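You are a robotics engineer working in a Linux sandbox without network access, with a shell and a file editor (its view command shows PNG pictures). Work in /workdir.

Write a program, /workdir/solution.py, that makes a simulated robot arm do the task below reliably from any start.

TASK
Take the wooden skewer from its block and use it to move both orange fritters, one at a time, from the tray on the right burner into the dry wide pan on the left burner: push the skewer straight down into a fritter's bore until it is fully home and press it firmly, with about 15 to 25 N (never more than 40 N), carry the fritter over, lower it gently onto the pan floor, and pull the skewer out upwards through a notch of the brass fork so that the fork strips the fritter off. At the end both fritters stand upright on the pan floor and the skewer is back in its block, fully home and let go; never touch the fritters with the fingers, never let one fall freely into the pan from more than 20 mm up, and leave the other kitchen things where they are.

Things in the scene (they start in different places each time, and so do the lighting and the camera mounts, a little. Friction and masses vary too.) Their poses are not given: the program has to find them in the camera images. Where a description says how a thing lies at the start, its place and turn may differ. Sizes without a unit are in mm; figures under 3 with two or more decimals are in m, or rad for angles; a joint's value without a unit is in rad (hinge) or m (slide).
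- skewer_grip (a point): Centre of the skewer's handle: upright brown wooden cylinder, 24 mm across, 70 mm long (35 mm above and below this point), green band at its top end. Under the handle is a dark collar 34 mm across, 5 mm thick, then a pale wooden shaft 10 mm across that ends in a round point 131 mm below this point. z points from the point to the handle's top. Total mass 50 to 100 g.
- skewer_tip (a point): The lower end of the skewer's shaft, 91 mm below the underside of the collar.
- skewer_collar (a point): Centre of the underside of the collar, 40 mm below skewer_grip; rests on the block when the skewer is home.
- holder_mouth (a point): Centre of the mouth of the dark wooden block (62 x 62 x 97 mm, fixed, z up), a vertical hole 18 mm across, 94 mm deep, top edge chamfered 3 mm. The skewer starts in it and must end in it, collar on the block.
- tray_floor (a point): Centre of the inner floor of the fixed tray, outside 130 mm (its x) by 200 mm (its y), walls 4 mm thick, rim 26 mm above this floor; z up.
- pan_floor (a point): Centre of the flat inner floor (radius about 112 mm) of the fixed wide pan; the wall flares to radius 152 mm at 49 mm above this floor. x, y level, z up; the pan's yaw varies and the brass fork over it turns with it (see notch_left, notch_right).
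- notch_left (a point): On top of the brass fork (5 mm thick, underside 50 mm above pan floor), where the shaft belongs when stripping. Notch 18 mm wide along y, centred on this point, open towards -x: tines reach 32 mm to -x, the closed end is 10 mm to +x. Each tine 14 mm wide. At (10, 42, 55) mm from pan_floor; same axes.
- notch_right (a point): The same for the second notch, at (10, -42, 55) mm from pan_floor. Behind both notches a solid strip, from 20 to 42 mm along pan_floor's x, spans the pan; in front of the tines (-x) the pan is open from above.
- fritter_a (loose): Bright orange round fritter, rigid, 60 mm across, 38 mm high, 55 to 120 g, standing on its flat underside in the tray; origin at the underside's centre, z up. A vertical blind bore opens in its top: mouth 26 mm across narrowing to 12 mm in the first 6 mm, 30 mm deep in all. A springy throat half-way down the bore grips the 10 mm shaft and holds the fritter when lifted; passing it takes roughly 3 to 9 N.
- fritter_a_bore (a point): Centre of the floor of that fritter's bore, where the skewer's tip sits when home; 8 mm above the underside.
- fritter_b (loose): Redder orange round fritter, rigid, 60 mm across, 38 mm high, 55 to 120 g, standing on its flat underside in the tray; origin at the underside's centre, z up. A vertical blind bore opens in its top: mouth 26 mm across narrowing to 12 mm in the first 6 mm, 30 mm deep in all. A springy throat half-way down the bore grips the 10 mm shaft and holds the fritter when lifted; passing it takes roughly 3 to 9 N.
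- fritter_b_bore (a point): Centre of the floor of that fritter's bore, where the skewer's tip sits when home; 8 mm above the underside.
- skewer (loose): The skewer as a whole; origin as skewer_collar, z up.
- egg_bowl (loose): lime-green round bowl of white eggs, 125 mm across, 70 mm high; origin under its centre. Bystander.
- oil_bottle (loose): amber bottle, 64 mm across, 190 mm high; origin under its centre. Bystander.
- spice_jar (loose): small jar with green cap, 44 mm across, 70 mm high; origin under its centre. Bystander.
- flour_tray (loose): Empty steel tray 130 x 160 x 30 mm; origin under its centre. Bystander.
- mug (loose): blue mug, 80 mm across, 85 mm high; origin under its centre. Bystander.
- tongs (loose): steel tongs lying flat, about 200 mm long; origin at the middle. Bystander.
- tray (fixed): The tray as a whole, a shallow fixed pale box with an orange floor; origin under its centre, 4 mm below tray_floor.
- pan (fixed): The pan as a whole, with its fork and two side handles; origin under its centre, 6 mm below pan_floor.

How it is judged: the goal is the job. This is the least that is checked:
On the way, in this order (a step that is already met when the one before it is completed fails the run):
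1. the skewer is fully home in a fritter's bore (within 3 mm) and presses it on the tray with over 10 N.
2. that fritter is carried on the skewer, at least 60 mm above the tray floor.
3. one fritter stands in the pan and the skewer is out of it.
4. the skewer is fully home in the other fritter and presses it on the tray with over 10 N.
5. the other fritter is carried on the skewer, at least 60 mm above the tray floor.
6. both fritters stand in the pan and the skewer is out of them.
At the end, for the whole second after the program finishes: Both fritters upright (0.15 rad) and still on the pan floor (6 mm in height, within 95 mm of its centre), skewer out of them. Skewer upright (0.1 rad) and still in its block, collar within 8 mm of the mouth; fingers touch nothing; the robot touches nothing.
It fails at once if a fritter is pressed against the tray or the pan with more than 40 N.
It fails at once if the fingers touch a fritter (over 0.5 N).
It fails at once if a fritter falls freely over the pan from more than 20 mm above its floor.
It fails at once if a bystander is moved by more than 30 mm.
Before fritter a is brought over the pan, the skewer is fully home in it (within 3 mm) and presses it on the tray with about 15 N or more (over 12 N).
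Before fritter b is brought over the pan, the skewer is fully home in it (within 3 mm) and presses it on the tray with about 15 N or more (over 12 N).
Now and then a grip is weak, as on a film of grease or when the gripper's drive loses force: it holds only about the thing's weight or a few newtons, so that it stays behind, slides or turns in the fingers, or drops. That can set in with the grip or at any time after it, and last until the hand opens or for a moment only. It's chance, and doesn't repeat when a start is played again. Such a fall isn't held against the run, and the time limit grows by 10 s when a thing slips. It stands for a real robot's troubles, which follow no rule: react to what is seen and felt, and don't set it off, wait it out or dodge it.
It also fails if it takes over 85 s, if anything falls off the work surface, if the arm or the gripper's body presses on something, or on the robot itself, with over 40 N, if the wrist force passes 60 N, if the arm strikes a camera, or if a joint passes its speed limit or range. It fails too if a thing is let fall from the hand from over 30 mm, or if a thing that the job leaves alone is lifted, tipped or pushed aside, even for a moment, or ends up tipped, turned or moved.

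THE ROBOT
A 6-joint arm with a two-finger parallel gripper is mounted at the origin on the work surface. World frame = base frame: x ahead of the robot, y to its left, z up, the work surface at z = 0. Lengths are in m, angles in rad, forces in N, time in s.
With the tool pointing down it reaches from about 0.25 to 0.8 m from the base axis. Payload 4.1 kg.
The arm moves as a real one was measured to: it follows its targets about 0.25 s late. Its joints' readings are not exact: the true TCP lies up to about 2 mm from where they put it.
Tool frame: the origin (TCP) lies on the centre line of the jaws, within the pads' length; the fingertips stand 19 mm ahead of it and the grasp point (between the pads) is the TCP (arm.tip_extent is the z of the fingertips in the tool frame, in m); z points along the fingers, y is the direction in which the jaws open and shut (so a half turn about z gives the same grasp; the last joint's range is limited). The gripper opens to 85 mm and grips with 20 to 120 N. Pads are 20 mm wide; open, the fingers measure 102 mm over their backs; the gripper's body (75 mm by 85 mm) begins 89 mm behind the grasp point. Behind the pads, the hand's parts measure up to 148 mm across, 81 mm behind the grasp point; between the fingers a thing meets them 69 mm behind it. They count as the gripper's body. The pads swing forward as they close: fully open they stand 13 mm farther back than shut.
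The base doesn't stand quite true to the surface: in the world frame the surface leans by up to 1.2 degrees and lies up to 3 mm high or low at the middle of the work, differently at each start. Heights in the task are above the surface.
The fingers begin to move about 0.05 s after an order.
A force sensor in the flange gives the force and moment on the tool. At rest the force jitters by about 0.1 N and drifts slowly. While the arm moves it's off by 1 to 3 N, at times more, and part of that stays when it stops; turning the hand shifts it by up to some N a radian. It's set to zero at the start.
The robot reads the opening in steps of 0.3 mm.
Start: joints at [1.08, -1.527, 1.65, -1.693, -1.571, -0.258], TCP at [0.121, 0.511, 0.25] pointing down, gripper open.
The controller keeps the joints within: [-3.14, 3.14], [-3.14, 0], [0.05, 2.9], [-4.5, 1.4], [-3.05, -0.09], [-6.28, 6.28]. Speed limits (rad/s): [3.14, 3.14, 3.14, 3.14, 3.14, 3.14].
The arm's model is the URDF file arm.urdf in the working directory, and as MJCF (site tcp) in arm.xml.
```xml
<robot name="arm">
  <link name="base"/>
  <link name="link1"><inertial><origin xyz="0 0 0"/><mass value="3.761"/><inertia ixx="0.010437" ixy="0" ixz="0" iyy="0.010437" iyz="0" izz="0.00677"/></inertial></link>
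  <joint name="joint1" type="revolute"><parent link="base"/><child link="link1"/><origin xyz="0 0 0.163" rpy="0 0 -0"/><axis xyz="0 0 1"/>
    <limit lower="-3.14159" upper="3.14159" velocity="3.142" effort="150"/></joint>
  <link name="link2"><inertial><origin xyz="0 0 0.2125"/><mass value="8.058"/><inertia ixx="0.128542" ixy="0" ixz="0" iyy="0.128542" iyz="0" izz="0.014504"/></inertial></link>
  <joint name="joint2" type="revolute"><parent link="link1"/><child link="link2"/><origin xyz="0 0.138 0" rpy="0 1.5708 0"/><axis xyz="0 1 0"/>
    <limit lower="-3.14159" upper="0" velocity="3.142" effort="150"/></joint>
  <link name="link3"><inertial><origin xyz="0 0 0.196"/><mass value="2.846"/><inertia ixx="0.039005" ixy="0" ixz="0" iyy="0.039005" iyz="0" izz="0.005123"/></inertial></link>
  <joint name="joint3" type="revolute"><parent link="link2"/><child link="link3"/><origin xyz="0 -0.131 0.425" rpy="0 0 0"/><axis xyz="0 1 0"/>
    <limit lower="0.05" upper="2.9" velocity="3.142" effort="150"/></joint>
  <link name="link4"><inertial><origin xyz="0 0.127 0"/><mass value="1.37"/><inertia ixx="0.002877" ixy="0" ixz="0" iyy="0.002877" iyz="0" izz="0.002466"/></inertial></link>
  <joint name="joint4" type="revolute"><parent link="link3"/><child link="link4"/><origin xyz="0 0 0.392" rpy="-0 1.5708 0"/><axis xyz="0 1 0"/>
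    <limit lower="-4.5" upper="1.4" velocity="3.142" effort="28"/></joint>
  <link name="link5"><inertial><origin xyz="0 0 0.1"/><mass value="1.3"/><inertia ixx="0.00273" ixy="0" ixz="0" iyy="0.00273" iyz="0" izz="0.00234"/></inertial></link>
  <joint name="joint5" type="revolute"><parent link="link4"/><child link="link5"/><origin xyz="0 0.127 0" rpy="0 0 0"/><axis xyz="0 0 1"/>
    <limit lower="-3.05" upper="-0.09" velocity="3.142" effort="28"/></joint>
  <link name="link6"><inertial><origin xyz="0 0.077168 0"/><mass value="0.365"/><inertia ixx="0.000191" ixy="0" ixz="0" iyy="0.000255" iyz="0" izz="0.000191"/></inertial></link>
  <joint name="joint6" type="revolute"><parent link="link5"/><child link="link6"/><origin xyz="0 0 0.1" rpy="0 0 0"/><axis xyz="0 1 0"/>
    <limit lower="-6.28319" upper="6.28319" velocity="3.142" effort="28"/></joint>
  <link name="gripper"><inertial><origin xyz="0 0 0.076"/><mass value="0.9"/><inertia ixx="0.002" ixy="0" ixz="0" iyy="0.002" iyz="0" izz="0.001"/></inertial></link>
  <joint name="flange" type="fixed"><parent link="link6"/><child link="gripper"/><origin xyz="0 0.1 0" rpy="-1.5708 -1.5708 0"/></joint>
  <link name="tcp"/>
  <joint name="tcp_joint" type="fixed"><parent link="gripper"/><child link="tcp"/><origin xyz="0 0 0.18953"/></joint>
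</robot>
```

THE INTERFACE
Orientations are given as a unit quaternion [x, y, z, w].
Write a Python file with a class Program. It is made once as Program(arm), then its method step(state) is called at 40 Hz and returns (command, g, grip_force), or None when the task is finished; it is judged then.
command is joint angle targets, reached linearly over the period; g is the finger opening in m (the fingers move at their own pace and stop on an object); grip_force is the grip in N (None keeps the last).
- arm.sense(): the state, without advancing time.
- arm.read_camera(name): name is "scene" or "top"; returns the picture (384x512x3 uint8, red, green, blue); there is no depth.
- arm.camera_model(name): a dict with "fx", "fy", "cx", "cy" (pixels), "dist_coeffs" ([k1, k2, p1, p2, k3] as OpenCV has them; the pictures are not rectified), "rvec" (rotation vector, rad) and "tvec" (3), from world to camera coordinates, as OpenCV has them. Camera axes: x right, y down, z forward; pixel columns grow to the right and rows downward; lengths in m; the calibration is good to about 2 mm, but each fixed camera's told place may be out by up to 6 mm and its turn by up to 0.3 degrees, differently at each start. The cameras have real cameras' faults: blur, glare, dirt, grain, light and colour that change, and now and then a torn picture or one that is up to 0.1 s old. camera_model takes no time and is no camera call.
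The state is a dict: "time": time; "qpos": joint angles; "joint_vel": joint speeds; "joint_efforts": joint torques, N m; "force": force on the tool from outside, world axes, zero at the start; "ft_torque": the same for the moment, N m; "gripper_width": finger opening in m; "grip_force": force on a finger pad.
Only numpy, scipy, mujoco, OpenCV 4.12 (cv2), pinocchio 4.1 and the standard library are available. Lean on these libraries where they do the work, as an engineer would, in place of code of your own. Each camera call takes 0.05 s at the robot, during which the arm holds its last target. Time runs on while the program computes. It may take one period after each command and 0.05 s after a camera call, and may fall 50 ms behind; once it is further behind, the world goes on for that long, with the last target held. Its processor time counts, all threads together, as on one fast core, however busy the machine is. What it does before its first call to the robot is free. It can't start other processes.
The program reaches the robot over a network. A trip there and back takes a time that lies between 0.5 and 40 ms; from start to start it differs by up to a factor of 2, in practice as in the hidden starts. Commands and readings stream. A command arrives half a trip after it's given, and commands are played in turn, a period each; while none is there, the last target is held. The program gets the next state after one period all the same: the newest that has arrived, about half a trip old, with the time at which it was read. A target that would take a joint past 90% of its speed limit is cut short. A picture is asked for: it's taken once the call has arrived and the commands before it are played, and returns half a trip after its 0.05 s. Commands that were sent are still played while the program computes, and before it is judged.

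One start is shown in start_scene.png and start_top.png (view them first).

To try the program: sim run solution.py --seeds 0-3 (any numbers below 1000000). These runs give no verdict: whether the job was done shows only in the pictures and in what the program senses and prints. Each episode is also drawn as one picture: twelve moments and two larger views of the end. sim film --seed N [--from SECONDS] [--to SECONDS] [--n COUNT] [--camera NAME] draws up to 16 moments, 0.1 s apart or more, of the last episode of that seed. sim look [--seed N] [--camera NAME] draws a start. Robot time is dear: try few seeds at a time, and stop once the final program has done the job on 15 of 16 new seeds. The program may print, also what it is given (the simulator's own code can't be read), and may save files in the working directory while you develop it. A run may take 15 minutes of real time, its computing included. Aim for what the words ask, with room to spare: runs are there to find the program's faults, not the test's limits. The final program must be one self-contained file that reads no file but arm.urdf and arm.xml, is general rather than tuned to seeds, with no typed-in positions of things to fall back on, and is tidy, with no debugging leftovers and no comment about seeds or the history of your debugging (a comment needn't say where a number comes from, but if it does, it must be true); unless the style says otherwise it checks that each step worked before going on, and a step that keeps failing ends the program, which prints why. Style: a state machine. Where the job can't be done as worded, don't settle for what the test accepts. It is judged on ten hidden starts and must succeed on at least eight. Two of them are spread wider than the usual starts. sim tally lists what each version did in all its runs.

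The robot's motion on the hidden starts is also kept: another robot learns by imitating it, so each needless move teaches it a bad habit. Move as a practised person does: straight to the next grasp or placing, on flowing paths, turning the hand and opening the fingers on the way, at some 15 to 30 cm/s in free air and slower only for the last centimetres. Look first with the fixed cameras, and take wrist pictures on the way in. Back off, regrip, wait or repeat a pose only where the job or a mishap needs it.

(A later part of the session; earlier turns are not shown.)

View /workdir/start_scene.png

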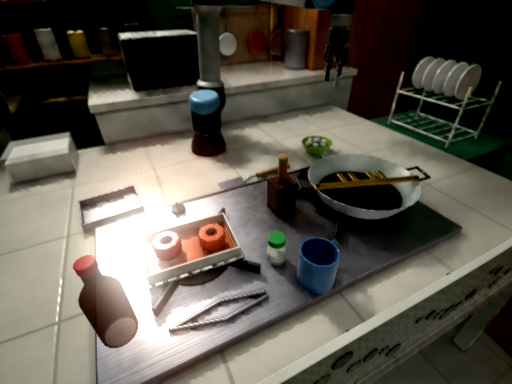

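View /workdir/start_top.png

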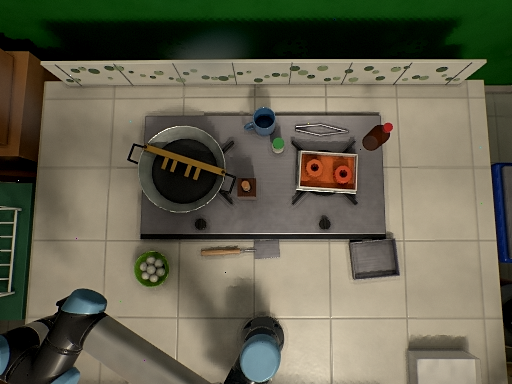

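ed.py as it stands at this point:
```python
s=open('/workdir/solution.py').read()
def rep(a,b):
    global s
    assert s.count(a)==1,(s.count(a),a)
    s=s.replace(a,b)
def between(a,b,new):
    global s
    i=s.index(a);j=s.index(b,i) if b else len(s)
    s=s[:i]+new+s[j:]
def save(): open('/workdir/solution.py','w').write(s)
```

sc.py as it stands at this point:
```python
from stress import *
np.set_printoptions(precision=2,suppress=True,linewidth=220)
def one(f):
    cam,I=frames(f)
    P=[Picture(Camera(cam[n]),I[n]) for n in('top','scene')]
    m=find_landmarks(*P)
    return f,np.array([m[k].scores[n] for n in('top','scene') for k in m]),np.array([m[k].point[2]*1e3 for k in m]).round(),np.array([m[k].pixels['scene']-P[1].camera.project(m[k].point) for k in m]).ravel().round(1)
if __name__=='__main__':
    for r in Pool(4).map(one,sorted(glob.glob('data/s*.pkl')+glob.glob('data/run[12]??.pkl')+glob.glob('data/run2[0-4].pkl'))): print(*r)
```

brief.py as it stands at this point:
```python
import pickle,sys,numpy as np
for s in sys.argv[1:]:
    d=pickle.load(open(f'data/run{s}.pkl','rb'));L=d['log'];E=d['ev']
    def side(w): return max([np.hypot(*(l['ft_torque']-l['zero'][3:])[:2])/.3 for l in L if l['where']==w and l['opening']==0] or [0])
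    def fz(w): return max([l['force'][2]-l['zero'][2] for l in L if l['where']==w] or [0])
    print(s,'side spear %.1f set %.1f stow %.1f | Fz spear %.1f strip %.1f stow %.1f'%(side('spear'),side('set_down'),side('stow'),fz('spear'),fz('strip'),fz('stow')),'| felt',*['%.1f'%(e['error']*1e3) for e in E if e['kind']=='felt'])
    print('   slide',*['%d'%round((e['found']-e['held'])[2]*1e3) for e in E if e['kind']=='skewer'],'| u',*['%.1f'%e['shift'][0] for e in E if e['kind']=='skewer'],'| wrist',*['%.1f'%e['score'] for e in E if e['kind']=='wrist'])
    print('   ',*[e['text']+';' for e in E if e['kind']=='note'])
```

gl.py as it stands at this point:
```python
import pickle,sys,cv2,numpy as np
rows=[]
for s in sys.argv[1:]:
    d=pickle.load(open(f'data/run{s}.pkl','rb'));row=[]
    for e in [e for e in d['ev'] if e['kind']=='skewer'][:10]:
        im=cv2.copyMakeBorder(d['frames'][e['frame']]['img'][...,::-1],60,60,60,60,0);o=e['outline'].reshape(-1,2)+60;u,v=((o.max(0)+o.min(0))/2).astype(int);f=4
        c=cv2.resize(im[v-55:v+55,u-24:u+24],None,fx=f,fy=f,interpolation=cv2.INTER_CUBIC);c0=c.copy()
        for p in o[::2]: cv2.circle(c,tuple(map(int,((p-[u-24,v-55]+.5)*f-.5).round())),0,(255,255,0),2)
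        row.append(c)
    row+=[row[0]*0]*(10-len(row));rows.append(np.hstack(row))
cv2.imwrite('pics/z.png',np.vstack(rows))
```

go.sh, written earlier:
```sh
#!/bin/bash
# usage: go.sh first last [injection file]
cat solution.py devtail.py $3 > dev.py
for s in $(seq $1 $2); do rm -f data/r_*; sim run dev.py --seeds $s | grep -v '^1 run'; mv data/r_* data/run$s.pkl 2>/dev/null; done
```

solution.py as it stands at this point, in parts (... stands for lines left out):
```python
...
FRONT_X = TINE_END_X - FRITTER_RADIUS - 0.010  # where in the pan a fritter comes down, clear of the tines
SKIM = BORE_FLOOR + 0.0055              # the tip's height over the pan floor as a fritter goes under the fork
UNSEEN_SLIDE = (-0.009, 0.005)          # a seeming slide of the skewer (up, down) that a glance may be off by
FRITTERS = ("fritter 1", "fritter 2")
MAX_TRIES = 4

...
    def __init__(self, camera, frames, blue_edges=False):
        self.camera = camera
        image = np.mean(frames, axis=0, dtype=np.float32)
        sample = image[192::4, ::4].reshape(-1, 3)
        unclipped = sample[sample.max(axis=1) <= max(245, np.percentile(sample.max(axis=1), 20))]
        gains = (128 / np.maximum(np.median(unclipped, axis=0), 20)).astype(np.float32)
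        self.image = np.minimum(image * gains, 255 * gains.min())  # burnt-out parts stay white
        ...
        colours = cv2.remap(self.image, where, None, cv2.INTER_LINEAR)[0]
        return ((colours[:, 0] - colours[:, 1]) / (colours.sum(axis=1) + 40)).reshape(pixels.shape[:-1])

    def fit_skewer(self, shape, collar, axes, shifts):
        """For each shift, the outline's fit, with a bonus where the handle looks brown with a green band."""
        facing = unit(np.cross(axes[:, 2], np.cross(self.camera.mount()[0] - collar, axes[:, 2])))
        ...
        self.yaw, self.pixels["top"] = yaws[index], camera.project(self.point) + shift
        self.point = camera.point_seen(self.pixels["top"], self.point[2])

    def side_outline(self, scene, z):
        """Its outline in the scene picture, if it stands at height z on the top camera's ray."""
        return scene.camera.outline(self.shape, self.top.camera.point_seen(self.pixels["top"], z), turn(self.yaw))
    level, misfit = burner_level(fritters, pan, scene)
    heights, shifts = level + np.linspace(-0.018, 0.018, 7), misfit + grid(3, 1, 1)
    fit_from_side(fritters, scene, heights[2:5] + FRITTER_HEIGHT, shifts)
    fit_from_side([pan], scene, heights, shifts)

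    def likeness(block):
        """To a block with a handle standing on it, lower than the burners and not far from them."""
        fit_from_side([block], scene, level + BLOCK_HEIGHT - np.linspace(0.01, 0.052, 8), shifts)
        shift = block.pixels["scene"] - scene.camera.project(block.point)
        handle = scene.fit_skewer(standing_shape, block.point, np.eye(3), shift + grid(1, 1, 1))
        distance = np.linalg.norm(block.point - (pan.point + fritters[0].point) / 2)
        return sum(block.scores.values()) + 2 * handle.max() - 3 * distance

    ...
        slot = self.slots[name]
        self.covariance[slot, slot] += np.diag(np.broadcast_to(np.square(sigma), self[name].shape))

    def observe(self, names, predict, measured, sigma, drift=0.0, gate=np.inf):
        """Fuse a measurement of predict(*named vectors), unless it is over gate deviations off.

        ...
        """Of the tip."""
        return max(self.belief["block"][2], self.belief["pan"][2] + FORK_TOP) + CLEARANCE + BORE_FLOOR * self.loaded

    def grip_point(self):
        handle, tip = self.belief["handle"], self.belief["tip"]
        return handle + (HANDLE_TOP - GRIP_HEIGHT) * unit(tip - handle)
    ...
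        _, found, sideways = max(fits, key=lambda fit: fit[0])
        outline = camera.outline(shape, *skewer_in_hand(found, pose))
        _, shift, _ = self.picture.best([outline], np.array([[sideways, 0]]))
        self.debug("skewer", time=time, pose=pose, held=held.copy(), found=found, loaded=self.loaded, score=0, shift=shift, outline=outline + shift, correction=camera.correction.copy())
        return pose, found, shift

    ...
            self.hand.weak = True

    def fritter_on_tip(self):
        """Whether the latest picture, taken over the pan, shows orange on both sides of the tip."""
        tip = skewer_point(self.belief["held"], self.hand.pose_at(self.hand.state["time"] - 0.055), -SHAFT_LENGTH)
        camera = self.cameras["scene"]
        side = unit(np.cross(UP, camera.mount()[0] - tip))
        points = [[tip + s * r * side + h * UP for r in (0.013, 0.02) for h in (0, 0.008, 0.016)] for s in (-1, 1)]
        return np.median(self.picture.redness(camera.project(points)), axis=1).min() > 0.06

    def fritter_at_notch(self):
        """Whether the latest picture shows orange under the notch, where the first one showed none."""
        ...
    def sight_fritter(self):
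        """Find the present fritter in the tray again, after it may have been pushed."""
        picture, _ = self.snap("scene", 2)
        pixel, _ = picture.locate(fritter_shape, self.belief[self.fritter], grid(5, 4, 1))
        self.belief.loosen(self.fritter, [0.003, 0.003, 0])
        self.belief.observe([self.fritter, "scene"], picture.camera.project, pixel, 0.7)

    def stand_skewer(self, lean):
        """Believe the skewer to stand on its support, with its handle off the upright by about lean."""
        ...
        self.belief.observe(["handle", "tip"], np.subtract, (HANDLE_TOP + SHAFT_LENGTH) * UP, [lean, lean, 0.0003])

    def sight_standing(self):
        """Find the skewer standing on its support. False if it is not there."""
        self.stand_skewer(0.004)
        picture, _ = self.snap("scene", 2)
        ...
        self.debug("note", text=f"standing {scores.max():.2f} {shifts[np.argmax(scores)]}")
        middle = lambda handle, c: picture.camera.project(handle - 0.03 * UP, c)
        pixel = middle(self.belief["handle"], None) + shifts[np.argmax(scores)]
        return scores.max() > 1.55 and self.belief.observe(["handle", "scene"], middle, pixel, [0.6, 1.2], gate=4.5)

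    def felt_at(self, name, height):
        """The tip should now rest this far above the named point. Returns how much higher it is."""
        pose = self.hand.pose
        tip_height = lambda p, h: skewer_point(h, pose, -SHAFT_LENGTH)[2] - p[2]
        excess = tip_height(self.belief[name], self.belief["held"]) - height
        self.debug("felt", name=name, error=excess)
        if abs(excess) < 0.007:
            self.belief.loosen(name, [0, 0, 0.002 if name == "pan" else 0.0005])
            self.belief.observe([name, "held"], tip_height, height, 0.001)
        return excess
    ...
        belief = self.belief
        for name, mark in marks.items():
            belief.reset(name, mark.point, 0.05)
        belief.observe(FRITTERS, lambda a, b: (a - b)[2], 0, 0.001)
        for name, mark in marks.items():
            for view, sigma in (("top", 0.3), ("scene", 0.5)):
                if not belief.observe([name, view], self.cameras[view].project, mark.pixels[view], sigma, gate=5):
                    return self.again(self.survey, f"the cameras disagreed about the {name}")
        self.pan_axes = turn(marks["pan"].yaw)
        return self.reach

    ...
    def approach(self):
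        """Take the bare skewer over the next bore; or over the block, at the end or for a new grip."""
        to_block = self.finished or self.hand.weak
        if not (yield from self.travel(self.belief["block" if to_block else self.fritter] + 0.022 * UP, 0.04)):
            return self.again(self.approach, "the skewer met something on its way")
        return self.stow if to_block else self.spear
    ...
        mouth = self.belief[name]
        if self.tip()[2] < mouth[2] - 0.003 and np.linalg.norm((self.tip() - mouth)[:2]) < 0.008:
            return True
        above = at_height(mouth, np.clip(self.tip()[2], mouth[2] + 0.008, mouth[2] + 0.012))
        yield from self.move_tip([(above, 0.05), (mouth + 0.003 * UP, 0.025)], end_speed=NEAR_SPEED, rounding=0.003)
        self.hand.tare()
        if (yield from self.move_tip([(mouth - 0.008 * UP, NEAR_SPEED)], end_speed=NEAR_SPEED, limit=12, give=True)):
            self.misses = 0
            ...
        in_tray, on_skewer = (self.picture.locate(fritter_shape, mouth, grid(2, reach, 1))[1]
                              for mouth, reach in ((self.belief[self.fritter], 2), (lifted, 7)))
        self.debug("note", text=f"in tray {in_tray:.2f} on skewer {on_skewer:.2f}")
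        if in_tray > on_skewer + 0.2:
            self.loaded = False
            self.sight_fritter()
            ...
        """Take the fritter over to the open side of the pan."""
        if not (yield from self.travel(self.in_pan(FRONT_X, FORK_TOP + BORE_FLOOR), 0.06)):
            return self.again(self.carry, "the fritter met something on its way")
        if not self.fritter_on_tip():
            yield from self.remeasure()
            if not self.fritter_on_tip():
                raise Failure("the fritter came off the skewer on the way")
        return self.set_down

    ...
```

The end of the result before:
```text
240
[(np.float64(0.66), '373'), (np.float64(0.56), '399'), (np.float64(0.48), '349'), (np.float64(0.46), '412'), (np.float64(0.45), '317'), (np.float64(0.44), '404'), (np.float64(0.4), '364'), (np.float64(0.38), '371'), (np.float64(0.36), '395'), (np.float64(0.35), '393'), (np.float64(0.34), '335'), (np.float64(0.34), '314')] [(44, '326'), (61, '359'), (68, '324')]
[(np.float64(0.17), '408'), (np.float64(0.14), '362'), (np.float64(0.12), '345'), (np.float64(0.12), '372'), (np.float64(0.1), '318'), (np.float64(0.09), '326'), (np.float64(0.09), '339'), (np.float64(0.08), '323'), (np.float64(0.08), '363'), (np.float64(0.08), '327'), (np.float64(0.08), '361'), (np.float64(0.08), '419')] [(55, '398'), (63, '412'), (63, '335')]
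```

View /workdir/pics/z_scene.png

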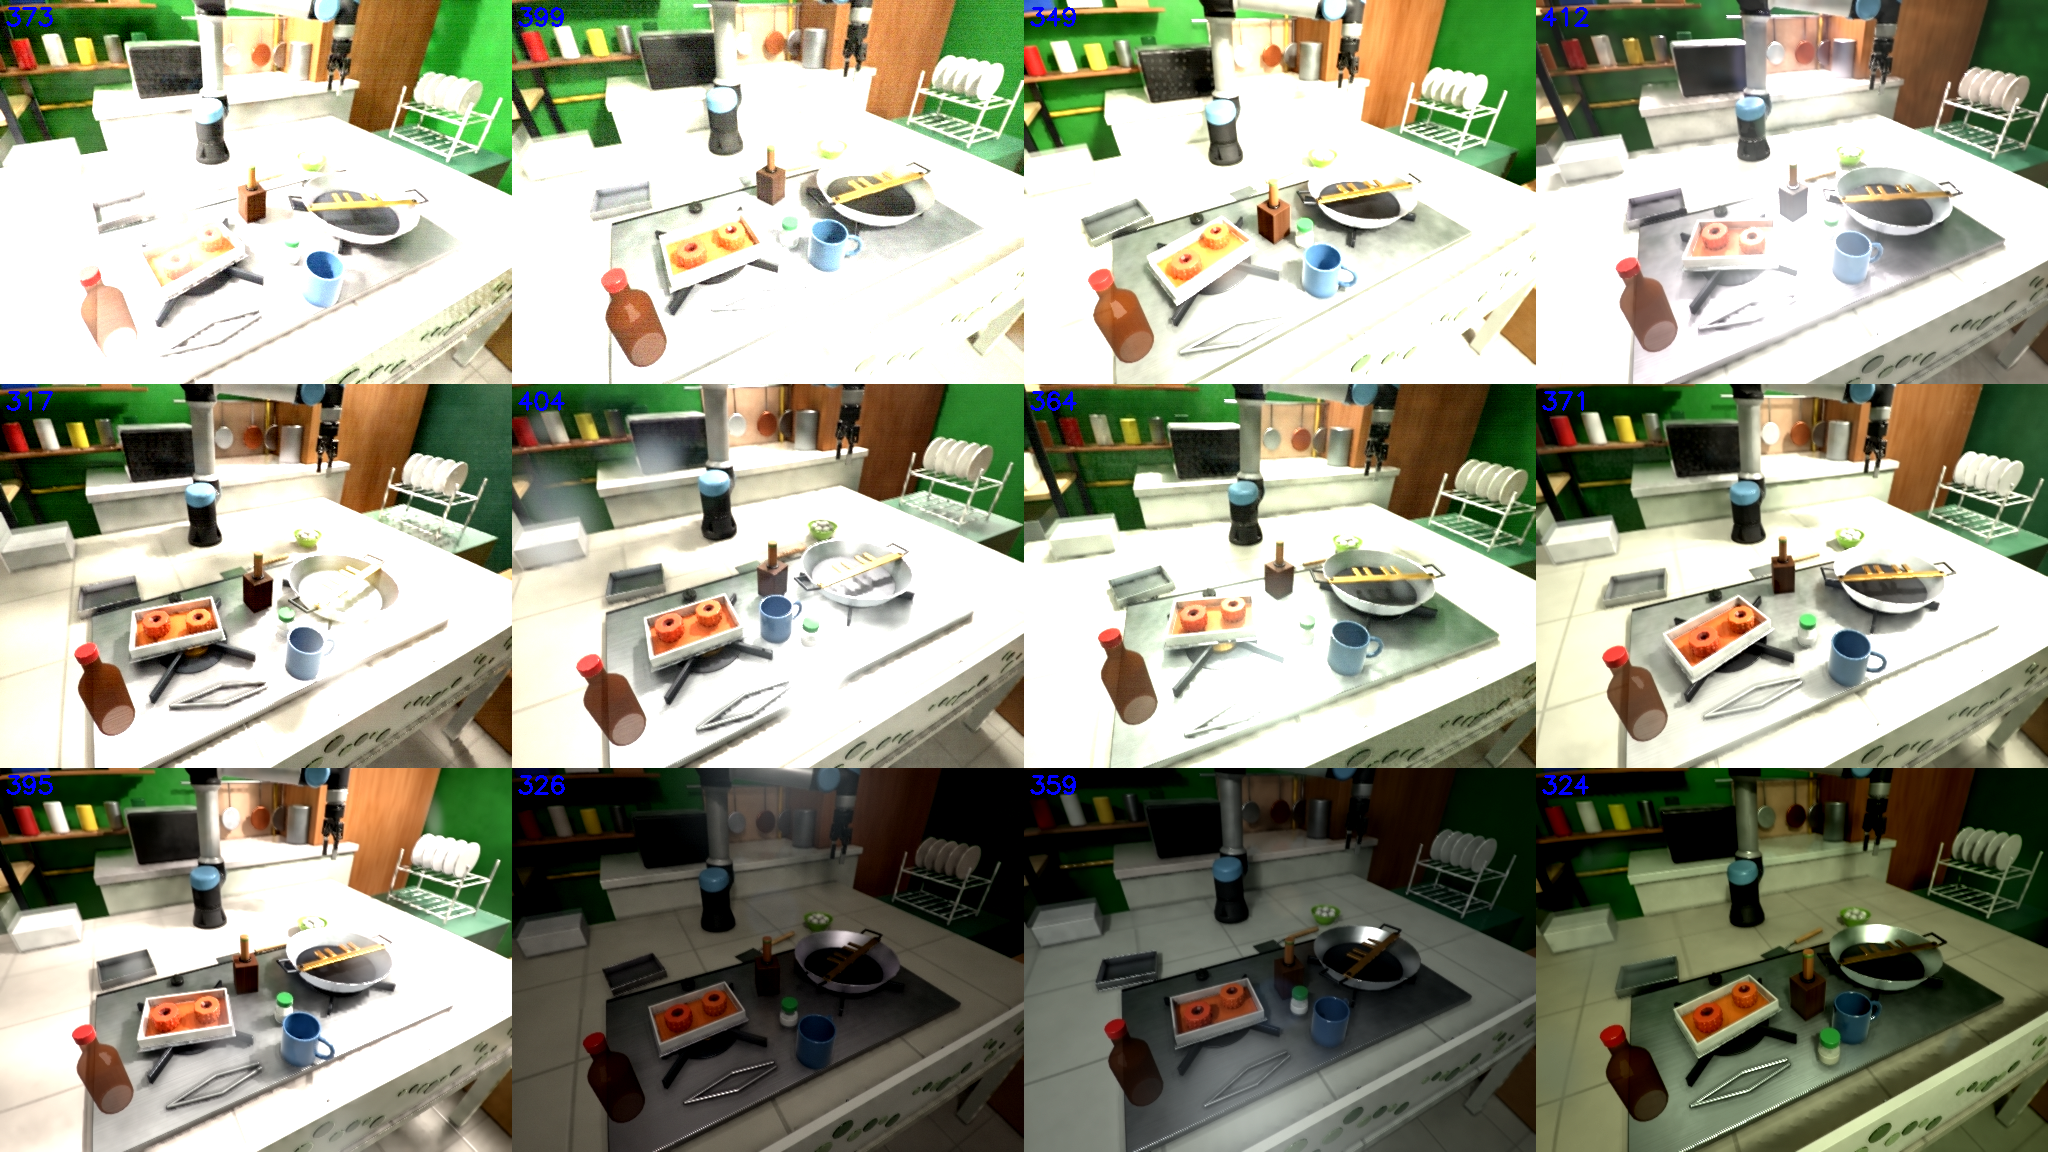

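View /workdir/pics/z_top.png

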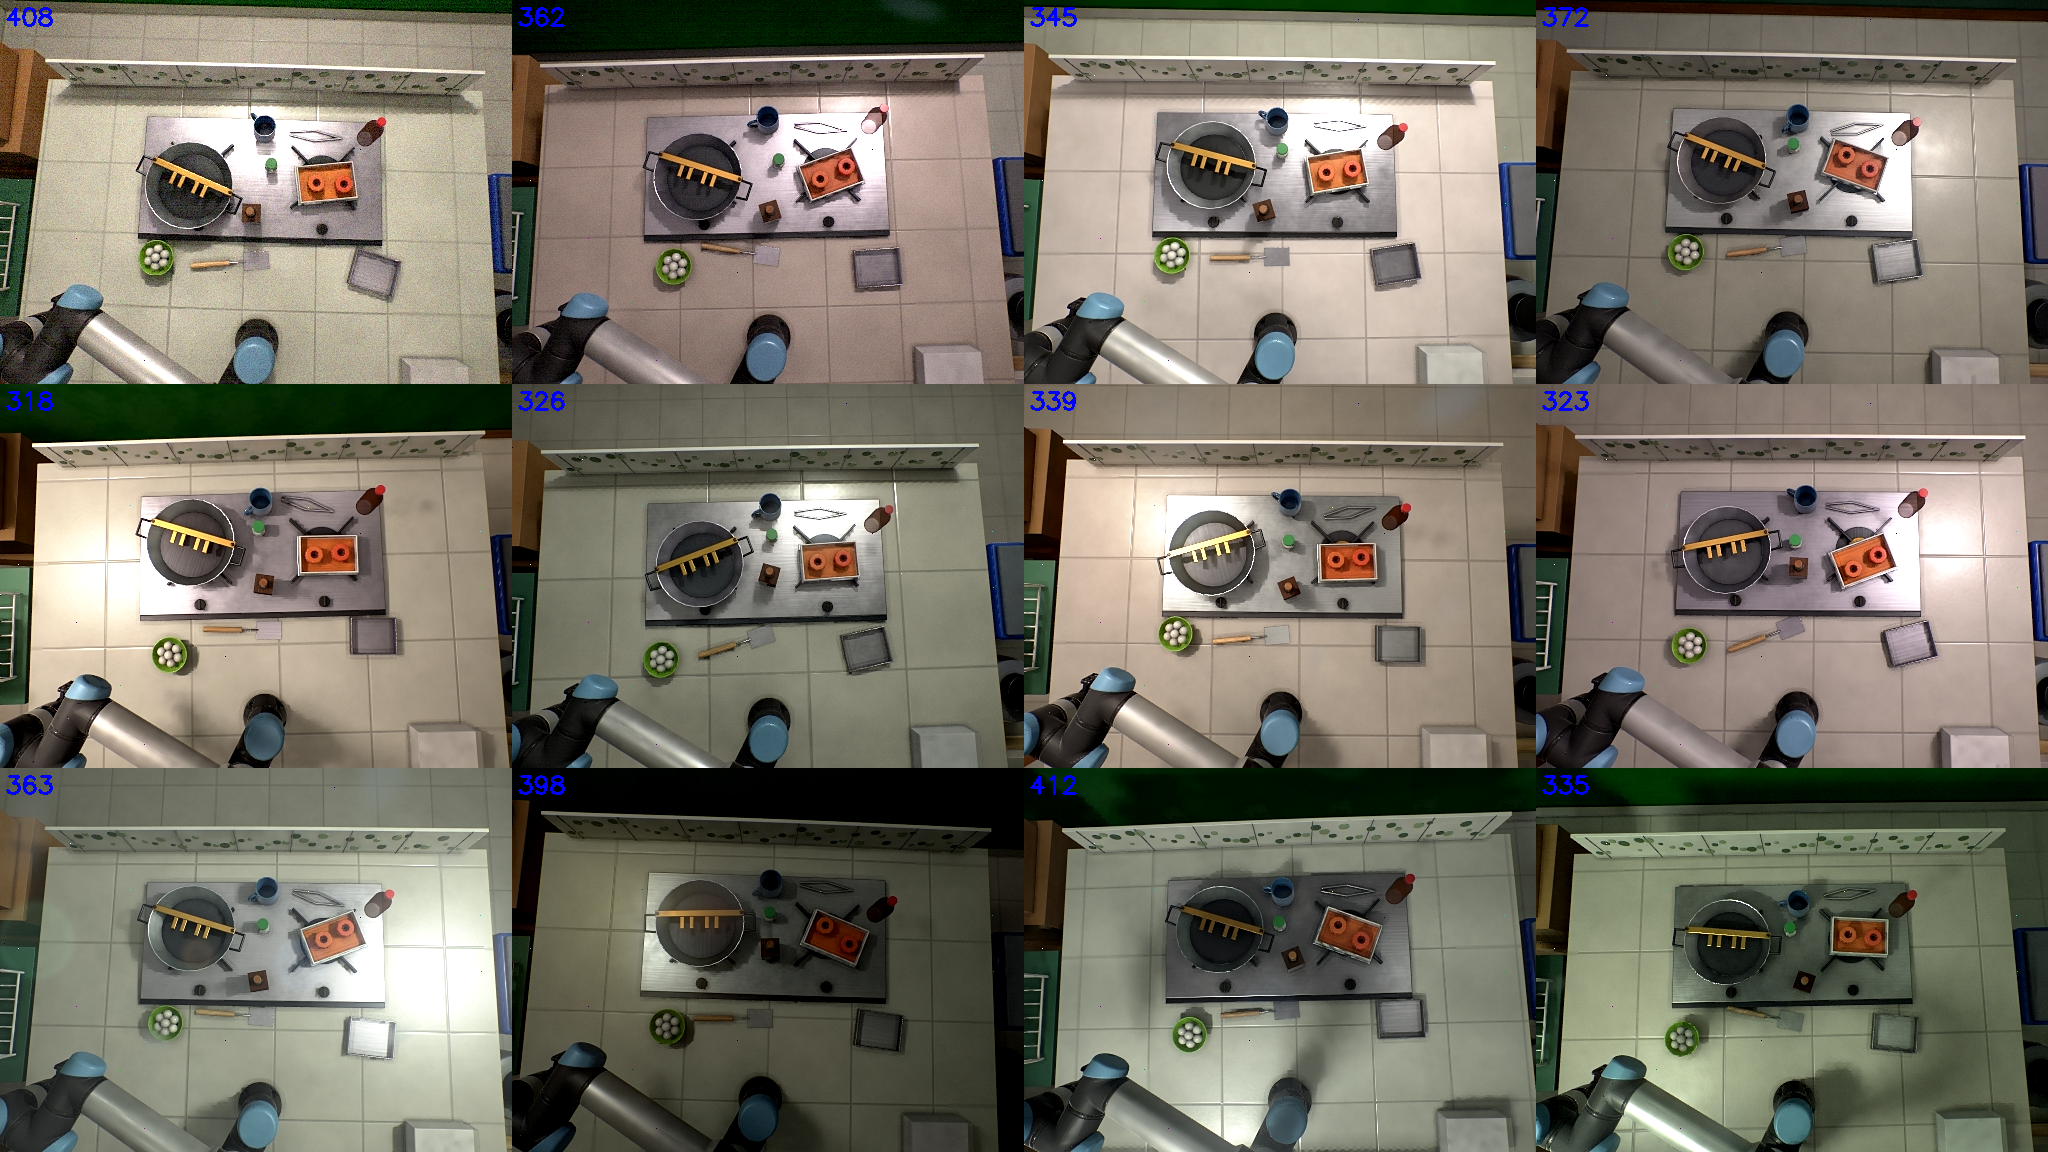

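```bash
cd /workdir && python - <<'E'
from ed import *
rep('''FRITTERS = ("fritter 1"''','''CLEAR_FIT = 1.05                        # an outline's score if its edges are really there; a blank patch gets 0.45
FRITTERS = ("fritter 1"''')
rep('''        sample = image[192::4, ::4].reshape(-1, 3)
''','''        self.clipped = (image[..., 0] > 245) & (image[..., 1] > 200)
        sample = image[192::4, ::4].reshape(-1, 3)
''')
rep('''    def fit_skewer(self, shape''','''    def burnt_out(self, point):
        """Whether glare hides most of what is round this point."""
        u, v = np.maximum(self.camera.project(point).astype(int) - 8, 0)
        patch = self.clipped[v:v + 17, u:u + 17]
        return np.count_nonzero(patch) > 0.4 * patch.size

    def fit_skewer(self, shape''')
rep('''    def side_outline(self, scene, z):''','''    @property
    def seen_from_side(self):
        return self.scores["scene"] > CLEAR_FIT

    def side_outline(self, scene, z):''')
rep('''    fit_from_side([pan], scene, heights, shifts)

''','''    fit_from_side([pan], scene, heights, shifts)
    clearest = max(fritters + [pan], key=lambda mark: mark.scores["scene"])
    if not clearest.seen_from_side:
        return None
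    level = clearest.point[2] - FRITTER_HEIGHT * (clearest is not pan)
    shifts = [(clearest.pixels["scene"] - scene.camera.project(clearest.point))[0], 0] + grid(3, 1, 1)

''')
rep('''    def observe(self, names''','''    def sigma(self, name):
        return np.sqrt(np.diag(self.covariance)[self.slots[name]])

    def observe(self, names''')
rep('''        belief.observe(FRITTERS, lambda a, b: (a - b)[2], 0, 0.001)
        for name, mark in marks.items():
            for view, sigma in (("top", 0.3), ("scene", 0.5)):
''','''        belief.observe(FRITTERS, lambda a, b: (a - b)[2], 0, 0.001)
        if not all(mark.seen_from_side for mark in marks.values()):  # the burners are level, but for the lean
            belief.observe([FRITTERS[0], "pan"], lambda a, b: (a - b)[2], FRITTER_HEIGHT - 0.002, 0.005)
        for name, mark in marks.items():
            for view, sigma in (("top", 0.3), ("scene", 0.5 if mark.seen_from_side else 5.0)):
''')
rep('''    def grip_point(self):''','''    def height_doubt(self, name):
        """How much further off than usual the height of the named point may be."""
        return max(0.0, 2.5 * self.belief.sigma(name)[2] - 0.006)

    def grip_point(self):''')
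rep('''        """Whether the latest picture, taken over the pan, shows orange on both sides of the tip."""''',
'''        """Whether the latest picture, taken over the pan, shows orange on both sides of the tip. None in glare."""''')
rep('''        return np.median(self.picture.redness(camera.project(points)), axis=1).min() > 0.06
''','''        if np.median(self.picture.redness(camera.project(points)), axis=1).min() > 0.06:
            return True
        return None if self.picture.burnt_out(tip + 0.008 * UP) else False
''')
rep('''        if not self.fritter_on_tip():
            yield from self.remeasure()
            if not self.fritter_on_tip():''','''        if self.fritter_on_tip() is False:
            yield from self.remeasure()
            if self.fritter_on_tip() is False:''')
rep('''        pixel, _ = picture.locate(fritter_shape, self.belief[self.fritter], grid(5, 4, 1))
        self.belief.loosen(self.fritter, [0.003, 0.003, 0])
        self.belief.observe([self.fritter, "scene"], picture.camera.project, pixel, 0.7)
''','''        pixel, score = picture.locate(fritter_shape, self.belief[self.fritter], grid(5, 4, 1))
        if score > CLEAR_FIT:
            self.belief.loosen(self.fritter, [0.003, 0.003, 0])
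            self.belief.observe([self.fritter, "scene"], picture.camera.project, pixel, 0.7)
''')
rep('''        """Find the skewer standing on its support. False if it is not there."""''','''        """Find the skewer standing on its support. False if it is not there, unless glare hides the place."""''')
rep('''        return scores.max() > 1.55 and self.belief.observe(["handle", "scene"], middle, pixel, [0.6, 1.2], gate=4.5)
''','''        if scores.max() < 1.55:
            return picture.burnt_out(collar + 0.04 * UP)
        return self.belief.observe(["handle", "scene"], middle, pixel, [0.6, 1.2], gate=4.5)
''')
rep('''Returns how much higher it is."""''','''Returns how much higher it surely is."""''')
rep('''        if abs(excess) < 0.007:
            self.belief.loosen(name''','''        excess -= np.clip(excess, -self.height_doubt(name), self.height_doubt(name))
        if abs(excess) < 0.007:
            self.belief.loosen(name''')
rep('''        if not (yield from self.travel(self.belief["block" if to_block else self.fritter] + 0.022 * UP, 0.04)):''',
'''        name = "block" if to_block else self.fritter
        if not (yield from self.travel(self.belief[name] + (0.022 + self.height_doubt(name)) * UP, 0.04)):''')
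rep('''        above = at_height(mouth, np.clip(self.tip()[2], mouth[2] + 0.008, mouth[2] + 0.012))
        yield from self.move_tip([(above, 0.05), (mouth + 0.003 * UP, 0.025)], end_speed=NEAR_SPEED, rounding=0.003)
''','''        near = mouth + (0.003 + self.height_doubt(name)) * UP
        above = at_height(mouth, np.clip(self.tip()[2], near[2] + 0.005, near[2] + 0.009))
        yield from self.move_tip([(above, 0.05), (near, 0.025)], end_speed=NEAR_SPEED, rounding=0.003)
''')
rep("if in_tray > on_skewer + 0.2:","if in_tray > max(on_skewer + 0.2, CLEAR_FIT):")
rep('''        self.debug("skewer", time=time, pose=pose, held=held.copy(), found=found, loaded=self.loaded, score=0,''','''        self.debug("skewer", time=time, pose=pose, held=held.copy(), found=found, loaded=self.loaded, score=max(f[0] for f in fits),''')
rep('''        self.debug("felt", name=name, error=excess)''','''        self.debug("felt", name=name, error=excess, doubt=self.height_doubt(name))''')
save()
E
python sc.py | awk '{print}' | sed -n '10,18p'; python - <<'E'
import pickle,glob,numpy as np,cv2
from solution import *
d=pickle.load(open('data/run203.pkl','rb'));bad=0;S=[]
for f in sorted(glob.glob('looks/top_*.png')):
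    im=cv2.imread(f)[...,::-1];top=Picture(Camera(d['cam']['top']),[im]);plan=PlanView(top)
    p,fs,yaw=plan.fork();taken=[(p,RIM_RADIUS)];b=plan.bores(taken);taken+=[(x,.08) for x,_ in b];pa=plan.brown_patches(taken)
    S.append((fs,b[1][1],pa[0][1]));sep=np.linalg.norm(b[0][0]-b[1][0])
    if fs<.04 or b[1][1]<.1 or pa[0][1]<.03 or not .07<sep<.12 or pa[1][1]>.8*pa[0][1]: print(f,np.round(S[-1],3),round(sep,3),[(x[0][:2].round(2),round(x[1],3)) for x in pa[:2]])
print(np.min(S,0),np.median(S,0))
E
```

```bash
cd /workdir && for s in 203 317 326; do ./go.sh $s $s; python brief.py $s; done; python gl.py 203 317 326; python - <<'E'
import pickle
for s in (203,317,326):
    d=pickle.load(open(f'data/run{s}.pkl','rb'))
    print([round(e['doubt']*1e3,1) for e in d['ev'] if e['kind']=='felt'],[round(float(e['score']),2) for e in d['ev'] if e['kind']=='skewer'])
E
```

```text
data/run109.pkl [2.32 2.35 2.85 2.5  2.07 1.85 1.89 1.84] [ 98.  98.  54. 117.] [ 6.2  0.4  7.2  0.   5.2  0.4  4.9 -0.9]
data/run110.pkl [2.03 1.82 3.16 2.18 1.9  1.69 2.08 1.96] [ 74.  74.  36. 105.] [ 2.   0.2  1.6 -0.2  2.4 -1.4  2.4  1.2]
data/run111.pkl [2.54 2.78 3.17 2.46 2.58 2.66 2.64 2.04] [ 95.  95.  57. 120.] [ 3.4  0.6  3.4  0.2  1.   0.5  2.1 -0.3]
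data/run20.pkl [2.43 2.35 2.91 2.5  2.57 2.31 2.46 2.27] [ 92.  92.  48. 117.] [ 1.2  0.4  1.1 -0.5  0.4 -0.1  0.6 -0.2]
data/run203.pkl [2.38 2.36 2.85 2.55 0.6  0.45 1.47 1.33] [ 59.  59.  39. 108.] [ 2.2  0.3  0.5 -1.5 -2.4 -1.4 -2.6 -0.4]
data/run21.pkl [2.5  2.55 3.46 2.67 2.09 1.77 1.89 1.42] [ 92.  92.  54. 123.] [-3.6 -0.4 -4.  -0.6 -2.8  0.2 -3.6  0.6]
data/run22.pkl [2.47 2.43 3.49 2.7  2.02 1.73 2.05 1.63] [ 89.  89.  51. 114.] [ 2.   0.6  2.3  0.1  1.2  0.3  1.2 -0.4]
data/run23.pkl [1.88 2.15 3.18 2.75 1.91 1.89 1.85 1.8 ] [ 95.  95.  51. 120.] [ 3.2  0.2  2.6 -0.2  0.6 -1.2  1.4  0.2]
data/run24.pkl [2.39 2.36 3.57 2.66 2.25 2.03 2.18 2.58] [ 77.  77.  45. 108.] [-1.9 -0.2 -2.6  0.  -1.  -1.6 -1.3 -0.4]
looks/top_300.png [0.117 1.001 0.099] 0.086 [(array([ 0.5 , -0.03]), np.float32(0.099)), (array([ 0.7, -0.4]), np.float32(0.08))]
looks/top_302.png [0.111 1.087 0.097] 0.088 [(array([ 0.55, -0.01]), np.float32(0.097)), (array([ 0.7 , -0.38]), np.float32(0.079))]
looks/top_303.png [0.105 1.285 0.088] 0.089 [(array([ 0.57, -0.03]), np.float32(0.088)), (array([ 0.7 , -0.37]), np.float32(0.079))]
looks/top_308.png [0.107 1.112 0.098] 0.095 [(array([0.45, 0.03]), np.float32(0.098)), (array([ 0.7 , -0.39]), np.float32(0.079))]
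looks/top_309.png [0.117 0.914 0.099] 0.089 [(array([0.45, 0.01]), np.float32(0.099)), (array([ 0.71, -0.36]), np.float32(0.08))]
looks/top_310.png [0.112 1.194 0.097] 0.094 [(array([ 0.53, -0.05]), np.float32(0.097)), (array([ 0.72, -0.4 ]), np.float32(0.079))]
looks/top_311.png [0.124 1.211 0.098] 0.101 [(array([ 0.53, -0.03]), np.float32(0.098)), (array([ 0.68, -0.42]), np.float32(0.082))]
looks/top_312.png [0.121 1.387 0.099] 0.092 [(array([ 0.53, -0.01]), np.float32(0.099)), (array([ 0.68, -0.39]), np.float32(0.081))]
looks/top_314.png [0.12  1.177 0.099] 0.094 [(array([ 0.5 , -0.04]), np.float32(0.099)), (array([ 0.7 , -0.38]), np.float32(0.084))]
looks/top_315.png [0.104 0.971 0.099] 0.091 [(array([ 0.49, -0.04]), np.float32(0.099)), (array([ 0.7 , -0.43]), np.float32(0.081))]
looks/top_316.png [0.102 1.206 0.098] 0.097 [(array([0.48, 0.03]), np.float32(0.098)), (array([ 0.68, -0.37]), np.float32(0.081))]
looks/top_317.png [0.117 0.93  0.098] 0.095 [(array([0.51, 0.01]), np.float32(0.098)), (array([ 0.68, -0.37]), np.float32(0.08))]
looks/top_319.png [0.116 1.418 0.098] 0.088 [(array([0.43, 0.01]), np.float32(0.098)), (array([ 0.67, -0.38]), np.float32(0.08))]
looks/top_321.png [0.098 1.048 0.089] 0.093 [(array([0.46, 0.01]), np.float32(0.089)), (array([ 0.68, -0.4 ]), np.float32(0.081))]
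looks/top_322.png [0.119 1.159 0.1  ] 0.091 [(array([ 0.48, -0.01]), np.float32(0.1)), (array([ 0.69, -0.38]), np.float32(0.08))]
looks/top_323.png [0.112 1.196 0.099] 0.1 [(array([ 0.53, -0.02]), np.float32(0.099)), (array([ 0.76, -0.43]), np.float32(0.084))]
looks/top_324.png [0.121 0.935 0.096] 0.099 [(array([ 0.62, -0.05]), np.float32(0.096)), (array([ 0.72, -0.42]), np.float32(0.081))]
looks/top_325.png [0.105 1.322 0.098] 0.1 [(array([0.48, 0.  ]), np.float32(0.098)), (array([ 0.72, -0.42]), np.float32(0.081))]
looks/top_326.png [0.117 1.168 0.099] 0.085 [(array([0.5, 0. ]), np.float32(0.099)), (array([ 0.7 , -0.39]), np.float32(0.08))]
looks/top_327.png [0.099 1.266 0.099] 0.089 [(array([0.43, 0.  ]), np.float32(0.099)), (array([ 0.67, -0.37]), np.float32(0.081))]
looks/top_329.png [0.115 1.041 0.099] 0.081 [(array([ 0.56, -0.03]), np.float32(0.099)), (array([ 0.68, -0.37]), np.float32(0.081))]
looks/top_330.png [0.118 1.245 0.095] 0.09 [(array([ 0.56, -0.02]), np.float32(0.095)), (array([ 0.72, -0.44]), np.float32(0.083))]
looks/top_331.png [0.107 1.118 0.1  ] 0.088 [(array([0.43, 0.06]), np.float32(0.1)), (array([ 0.7 , -0.37]), np.float32(0.08))]
looks/top_332.png [0.104 1.458 0.098] 0.1 [(array([ 0.54, -0.02]), np.float32(0.098)), (array([ 0.68, -0.39]), np.float32(0.079))]
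looks/top_333.png [0.11  1.272 0.099] 0.088 [(array([ 0.51, -0.02]), np.float32(0.099)), (array([ 0.68, -0.42]), np.float32(0.079))]
looks/top_334.png [0.116 1.278 0.1  ] 0.092 [(array([ 0.45, -0.05]), np.float32(0.1)), (array([ 0.67, -0.41]), np.float32(0.08))]
looks/top_335.png [0.106 1.155 0.095] 0.088 [(array([ 0.42, -0.03]), np.float32(0.095)), (array([ 0.68, -0.37]), np.float32(0.08))]
looks/top_336.png [0.115 1.251 0.091] 0.093 [(array([ 0.46, -0.  ]), np.float32(0.091)), (array([ 0.73, -0.38]), np.float32(0.078))]
looks/top_337.png [0.104 0.993 0.098] 0.099 [(array([ 0.51, -0.04]), np.float32(0.098)), (array([ 0.64, -0.38]), np.float32(0.082))]
looks/top_338.png [0.112 0.969 0.1  ] 0.092 [(array([ 0.5 , -0.03]), np.float32(0.1)), (array([ 0.69, -0.38]), np.float32(0.082))]
looks/top_339.png [0.057 1.065 0.1  ] 0.084 [(array([ 0.46, -0.02]), np.float32(0.1)), (array([ 0.69, -0.39]), np.float32(0.081))]
looks/top_340.png [0.081 0.859 0.087] 0.1 [(array([0.52, 0.  ]), np.float32(0.087)), (array([ 0.69, -0.38]), np.float32(0.08))]
looks/top_341.png [0.113 1.099 0.096] 0.098 [(array([ 0.6 , -0.08]), np.float32(0.096)), (array([ 0.69, -0.41]), np.float32(0.079))]
looks/top_342.png [0.113 1.098 0.096] 0.083 [(array([ 0.53, -0.01]), np.float32(0.096)), (array([ 0.66, -0.36]), np.float32(0.082))]
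looks/top_343.png [0.094 0.786 0.099] 0.105 [(array([0.42, 0.04]), np.float32(0.099)), (array([ 0.68, -0.39]), np.float32(0.08))]
looks/top_345.png [0.112 1.065 0.1  ] 0.089 [(array([0.44, 0.06]), np.float32(0.1)), (array([ 0.7, -0.4]), np.float32(0.082))]
looks/top_346.png [0.085 0.976 0.091] 0.086 [(array([ 0.56, -0.07]), np.float32(0.091)), (array([ 0.69, -0.39]), np.float32(0.079))]
looks/top_347.png [0.081 1.005 0.096] 0.095 [(array([0.45, 0.  ]), np.float32(0.096)), (array([ 0.69, -0.38]), np.float32(0.08))]
looks/top_348.png [0.083 1.03  0.096] 0.097 [(array([ 0.5 , -0.02]), np.float32(0.096)), (array([ 0.7 , -0.41]), np.float32(0.078))]
looks/top_349.png [0.104 1.287 0.094] 0.099 [(array([ 0.54, -0.05]), np.float32(0.094)), (array([ 0.67, -0.41]), np.float32(0.078))]
looks/top_350.png [0.109 1.264 0.098] 0.091 [(array([ 0.6 , -0.06]), np.float32(0.098)), (array([ 0.68, -0.39]), np.float32(0.079))]
looks/top_351.png [0.118 1.131 0.098] 0.091 [(array([ 0.53, -0.08]), np.float32(0.098)), (array([ 0.67, -0.4 ]), np.float32(0.08))]
looks/top_353.png [0.113 1.249 0.097] 0.104 [(array([0.5 , 0.02]), np.float32(0.097)), (array([ 0.71, -0.4 ]), np.float32(0.078))]
looks/top_355.png [0.114 1.067 0.095] 0.097 [(array([0.43, 0.  ]), np.float32(0.095)), (array([ 0.69, -0.37]), np.float32(0.079))]
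looks/top_356.png [0.108 0.794 0.099] 0.087 [(array([ 0.53, -0.02]), np.float32(0.099)), (array([ 0.73, -0.36]), np.float32(0.08))]
looks/top_357.png [0.076 1.004 0.08 ] 0.092 [(array([ 0.56, -0.04]), np.float32(0.08)), (array([ 0.71, -0.4 ]), np.float32(0.077))]
looks/top_358.png [0.092 0.908 0.083] 0.102 [(array([ 0.56, -0.02]), np.float32(0.083)), (array([0.74, 0.  ]), np.float32(0.082))]
looks/top_359.png [0.116 1.374 0.093] 0.095 [(array([ 0.56, -0.03]), np.float32(0.093)), (array([ 0.69, -0.44]), np.float32(0.082))]
looks/top_360.png [0.112 1.184 0.098] 0.097 [(array([ 0.62, -0.06]), np.float32(0.098)), (array([ 0.72, -0.4 ]), np.float32(0.079))]
looks/top_364.png [0.118 1.127 0.1  ] 0.092 [(array([ 0.45, -0.01]), np.float32(0.1)), (array([ 0.7 , -0.41]), np.float32(0.081))]
looks/top_366.png [0.115 1.383 0.097] 0.093 [(array([0.46, 0.  ]), np.float32(0.097)), (array([ 0.71, -0.42]), np.float32(0.083))]
looks/top_367.png [0.117 0.835 0.096] 0.095 [(array([ 0.6 , -0.03]), np.float32(0.096)), (array([0.16, 0.56]), np.float32(0.087))]
looks/top_368.png [0.117 0.185 0.098] 0.088 [(array([ 0.5 , -0.04]), np.float32(0.098)), (array([ 0.76, -0.42]), np.float32(0.08))]
looks/top_369.png [0.111 0.948 0.099] 0.091 [(array([0.46, 0.02]), np.float32(0.099)), (array([ 0.73, -0.4 ]), np.float32(0.08))]
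looks/top_372.png [0.108 0.988 0.099] 0.095 [(array([ 0.46, -0.01]), np.float32(0.099)), (array([ 0.71, -0.4 ]), np.float32(0.082))]
looks/top_373.png [0.114 1.033 0.097] 0.095 [(array([ 0.47, -0.02]), np.float32(0.097)), (array([ 0.69, -0.37]), np.float32(0.081))]
looks/top_374.png [0.107 1.069 0.096] 0.091 [(array([ 0.59, -0.02]), np.float32(0.096)), (array([ 0.71, -0.4 ]), np.float32(0.078))]
looks/top_375.png [0.083 0.702 0.093] 0.098 [(array([ 0.5 , -0.02]), np.float32(0.093)), (array([ 0.68, -0.44]), np.float32(0.076))]
looks/top_377.png [0.109 1.132 0.097] 0.099 [(array([ 0.51, -0.04]), np.float32(0.097)), (array([ 0.68, -0.4 ]), np.float32(0.078))]
looks/top_379.png [0.11  0.951 0.099] 0.096 [(array([ 0.61, -0.05]), np.float32(0.099)), (array([ 0.72, -0.43]), np.float32(0.083))]
looks/top_380.png [0.116 1.104 0.097] 0.094 [(array([ 0.61, -0.07]), np.float32(0.097)), (array([ 0.68, -0.39]), np.float32(0.078))]
looks/top_382.png [0.084 1.111 0.095] 0.095 [(array([ 0.59, -0.03]), np.float32(0.095)), (array([ 0.66, -0.4 ]), np.float32(0.079))]
looks/top_383.png [0.117 1.233 0.098] 0.1 [(array([0.47, 0.04]), np.float32(0.098)), (array([ 0.66, -0.38]), np.float32(0.081))]
looks/top_385.png [0.109 1.099 0.098] 0.089 [(array([ 0.55, -0.04]), np.float32(0.098)), (array([ 0.72, -0.37]), np.float32(0.08))]
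looks/top_387.png [0.102 1.059 0.099] 0.084 [(array([ 0.47, -0.03]), np.float32(0.099)), (array([ 0.68, -0.38]), np.float32(0.081))]
looks/top_388.png [0.117 1.144 0.076] 0.092 [(array([ 0.68, -0.42]), np.float32(0.076)), (array([ 0.52, -0.03]), np.float32(0.067))]
looks/top_389.png [0.112 0.859 0.099] 0.094 [(array([ 0.44, -0.01]), np.float32(0.099)), (array([ 0.68, -0.38]), np.float32(0.08))]
looks/top_390.png [0.111 1.175 0.1  ] 0.091 [(array([0.44, 0.  ]), np.float32(0.1)), (array([ 0.7 , -0.38]), np.float32(0.08))]
looks/top_391.png [0.121 1.133 0.1  ] 0.084 [(array([0.48, 0.02]), np.float32(0.1)), (array([ 0.66, -0.38]), np.float32(0.081))]
looks/top_392.png [0.113 1.021 0.099] 0.086 [(array([ 0.55, -0.05]), np.float32(0.099)), (array([ 0.69, -0.36]), np.float32(0.082))]
looks/top_393.png [0.12  1.036 0.098] 0.1 [(array([0.52, 0.07]), np.float32(0.098)), (array([ 0.67, -0.36]), np.float32(0.081))]
looks/top_394.png [0.113 0.855 0.099] 0.09 [(array([ 0.45, -0.  ]), np.float32(0.099)), (array([ 0.69, -0.42]), np.float32(0.083))]
looks/top_395.png [0.124 1.356 0.099] 0.091 [(array([ 0.49, -0.04]), np.float32(0.099)), (array([ 0.66, -0.38]), np.float32(0.081))]
looks/top_396.png [0.116 0.924 0.099] 0.1 [(array([ 0.51, -0.05]), np.float32(0.099)), (array([ 0.65, -0.38]), np.float32(0.08))]
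looks/top_398.png [0.073 1.358 0.082] 0.102 [(array([0.54, 0.  ]), np.float32(0.082)), (array([ 0.65, -0.36]), np.float32(0.072))]
looks/top_400.png [0.118 1.354 0.098] 0.097 [(array([ 0.62, -0.02]), np.float32(0.098)), (array([ 0.75, -0.41]), np.float32(0.084))]
looks/top_402.png [0.104 0.978 0.077] 0.096 [(array([ 0.68, -0.41]), np.float32(0.077)), (array([ 0.71, -0.44]), np.float32(0.063))]
looks/top_403.png [0.104 1.06  0.099] 0.092 [(array([ 0.45, -0.01]), np.float32(0.099)), (array([ 0.71, -0.43]), np.float32(0.082))]
looks/top_404.png [0.099 0.746 0.099] 0.092 [(array([ 0.48, -0.  ]), np.float32(0.099)), (array([ 0.68, -0.4 ]), np.float32(0.079))]
looks/top_405.png [0.116 1.18  0.095] 0.1 [(array([ 0.58, -0.03]), np.float32(0.095)), (array([ 0.71, -0.42]), np.float32(0.077))]
looks/top_406.png [0.103 1.196 0.098] 0.092 [(array([ 0.48, -0.01]), np.float32(0.098)), (array([ 0.7 , -0.36]), np.float32(0.081))]
looks/top_409.png [0.124 1.18  0.097] 0.089 [(array([ 0.56, -0.06]), np.float32(0.097)), (array([ 0.7, -0.4]), np.float32(0.078))]
looks/top_411.png [0.11  0.936 0.091] 0.09 [(array([ 0.54, -0.04]), np.float32(0.091)), (array([ 0.7 , -0.41]), np.float32(0.079))]
looks/top_413.png [0.105 1.115 0.098] 0.086 [(array([ 0.49, -0.04]), np.float32(0.098)), (array([ 0.71, -0.41]), np.float32(0.086))]
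looks/top_414.png [0.108 1.244 0.094] 0.088 [(array([ 0.6 , -0.04]), np.float32(0.094)), (array([ 0.69, -0.39]), np.float32(0.079))]
looks/top_415.png [0.128 1.121 0.096] 0.094 [(array([ 0.56, -0.  ]), np.float32(0.096)), (array([ 0.73, -0.35]), np.float32(0.078))]
looks/top_416.png [0.11  1.463 0.099] 0.089 [(array([0.44, 0.  ]), np.float32(0.099)), (array([ 0.73, -0.42]), np.float32(0.083))]
looks/top_417.png [0.099 0.862 0.092] 0.084 [(array([0.46, 0.03]), np.float32(0.092)), (array([ 0.67, -0.4 ]), np.float32(0.081))]
looks/top_419.png [0.117 1.225 0.098] 0.092 [(array([ 0.58, -0.06]), np.float32(0.098)), (array([ 0.71, -0.39]), np.float32(0.082))]
[0.05677387 0.18531545 0.06845602] [0.11134015 1.096494   0.09828679]
```

```text
seed 203: ran (37.65 s, 0.46 s of it while the program computed)
  peaks (forces smoothed over 0.04 s; joint_speed as a share of its limit): {'wrist_N': 19.08, 'joint_speed': 0.25}
    Done: both fritters are in the pan and the skewer is in its block.
203 side spear 2.5 set 0.5 stow 0.4 | Fz spear 12.4 strip 6.8 stow 1.7 | felt 4.9 -3.8 1.2 0.4 1.0
   slide -5 -5 -5 -4 -3 -5 -4 -5 1 -5 | u -0.2 -1.2 -0.6 0.6 0.8 -0.4 0.4 -0.4 0.0 -0.4 | wrist 1.3 1.7
    in tray 0.57 on skewer 0.67; in tray 0.45 on skewer 0.45; standing 1.57 [ 0.  -0.5];
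seed 317: ran (37.93 s, 0.45 s of it while the program computed)
  peaks (forces smoothed over 0.04 s; joint_speed as a share of its limit): {'wrist_N': 19.26, 'joint_speed': 0.23}
    Done: both fritters are in the pan and the skewer is in its block.
317 side spear 3.7 set 0.5 stow 1.3 | Fz spear 4.4 strip 6.7 stow 4.8 | felt -1.0 -5.8 1.3 0.7 0.9
   slide -5 -1 -3 -1 -3 5 -5 -1 1 -3 | u -1.4 -1.8 -0.8 0.0 -0.4 -1.0 -0.2 -0.4 0.0 -0.4 | wrist 1.7 2.1
    in tray 1.17 on skewer 1.69; in tray 1.17 on skewer 1.58; standing 2.12 [0. 5.];
seed 326: ran (37.74 s, 0.45 s of it while the program computed)
  peaks (forces smoothed over 0.04 s; joint_speed as a share of its limit): {'wrist_N': 19.28, 'joint_speed': 0.23}
    Done: both fritters are in the pan and the skewer is in its block.
326 side spear 1.5 set 0.4 stow 0.7 | Fz spear 2.9 strip 7.1 stow 3.6 | felt -1.5 -0.8 -0.7 -0.4 1.0
   slide -5 -3 -4 -4 -4 -3 -3 -1 -3 -3 | u -0.8 -0.4 -0.2 0.2 0.6 0.0 -0.2 0.0 0.0 -0.4 | wrist 1.4 2.3
    in tray 1.00 on skewer 1.65; in tray 1.05 on skewer 1.47; standing 1.79 [0. 0.];
[np.float64(8.7), np.float64(3.4), np.float64(2.8), np.float64(2.2), np.float64(1.9)] [1.74, 1.8, 0.84, 1.31, 1.41, 1.52, 0.51, 1.35, 1.28, 1.53]
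[np.float64(2.9), np.float64(8.3), np.float64(1.7), np.float64(1.8), np.float64(1.4)] [2.41, 2.42, 2.15, 1.68, 1.54, 2.36, 2.12, 1.85, 1.56, 2.53]
[np.float64(2.9), np.float64(3.7), np.float64(1.9), np.float64(1.8), np.float64(1.5)] [2.24, 2.31, 2.15, 1.89, 2.0, 2.29, 2.09, 2.15, 2.51, 2.2]
```

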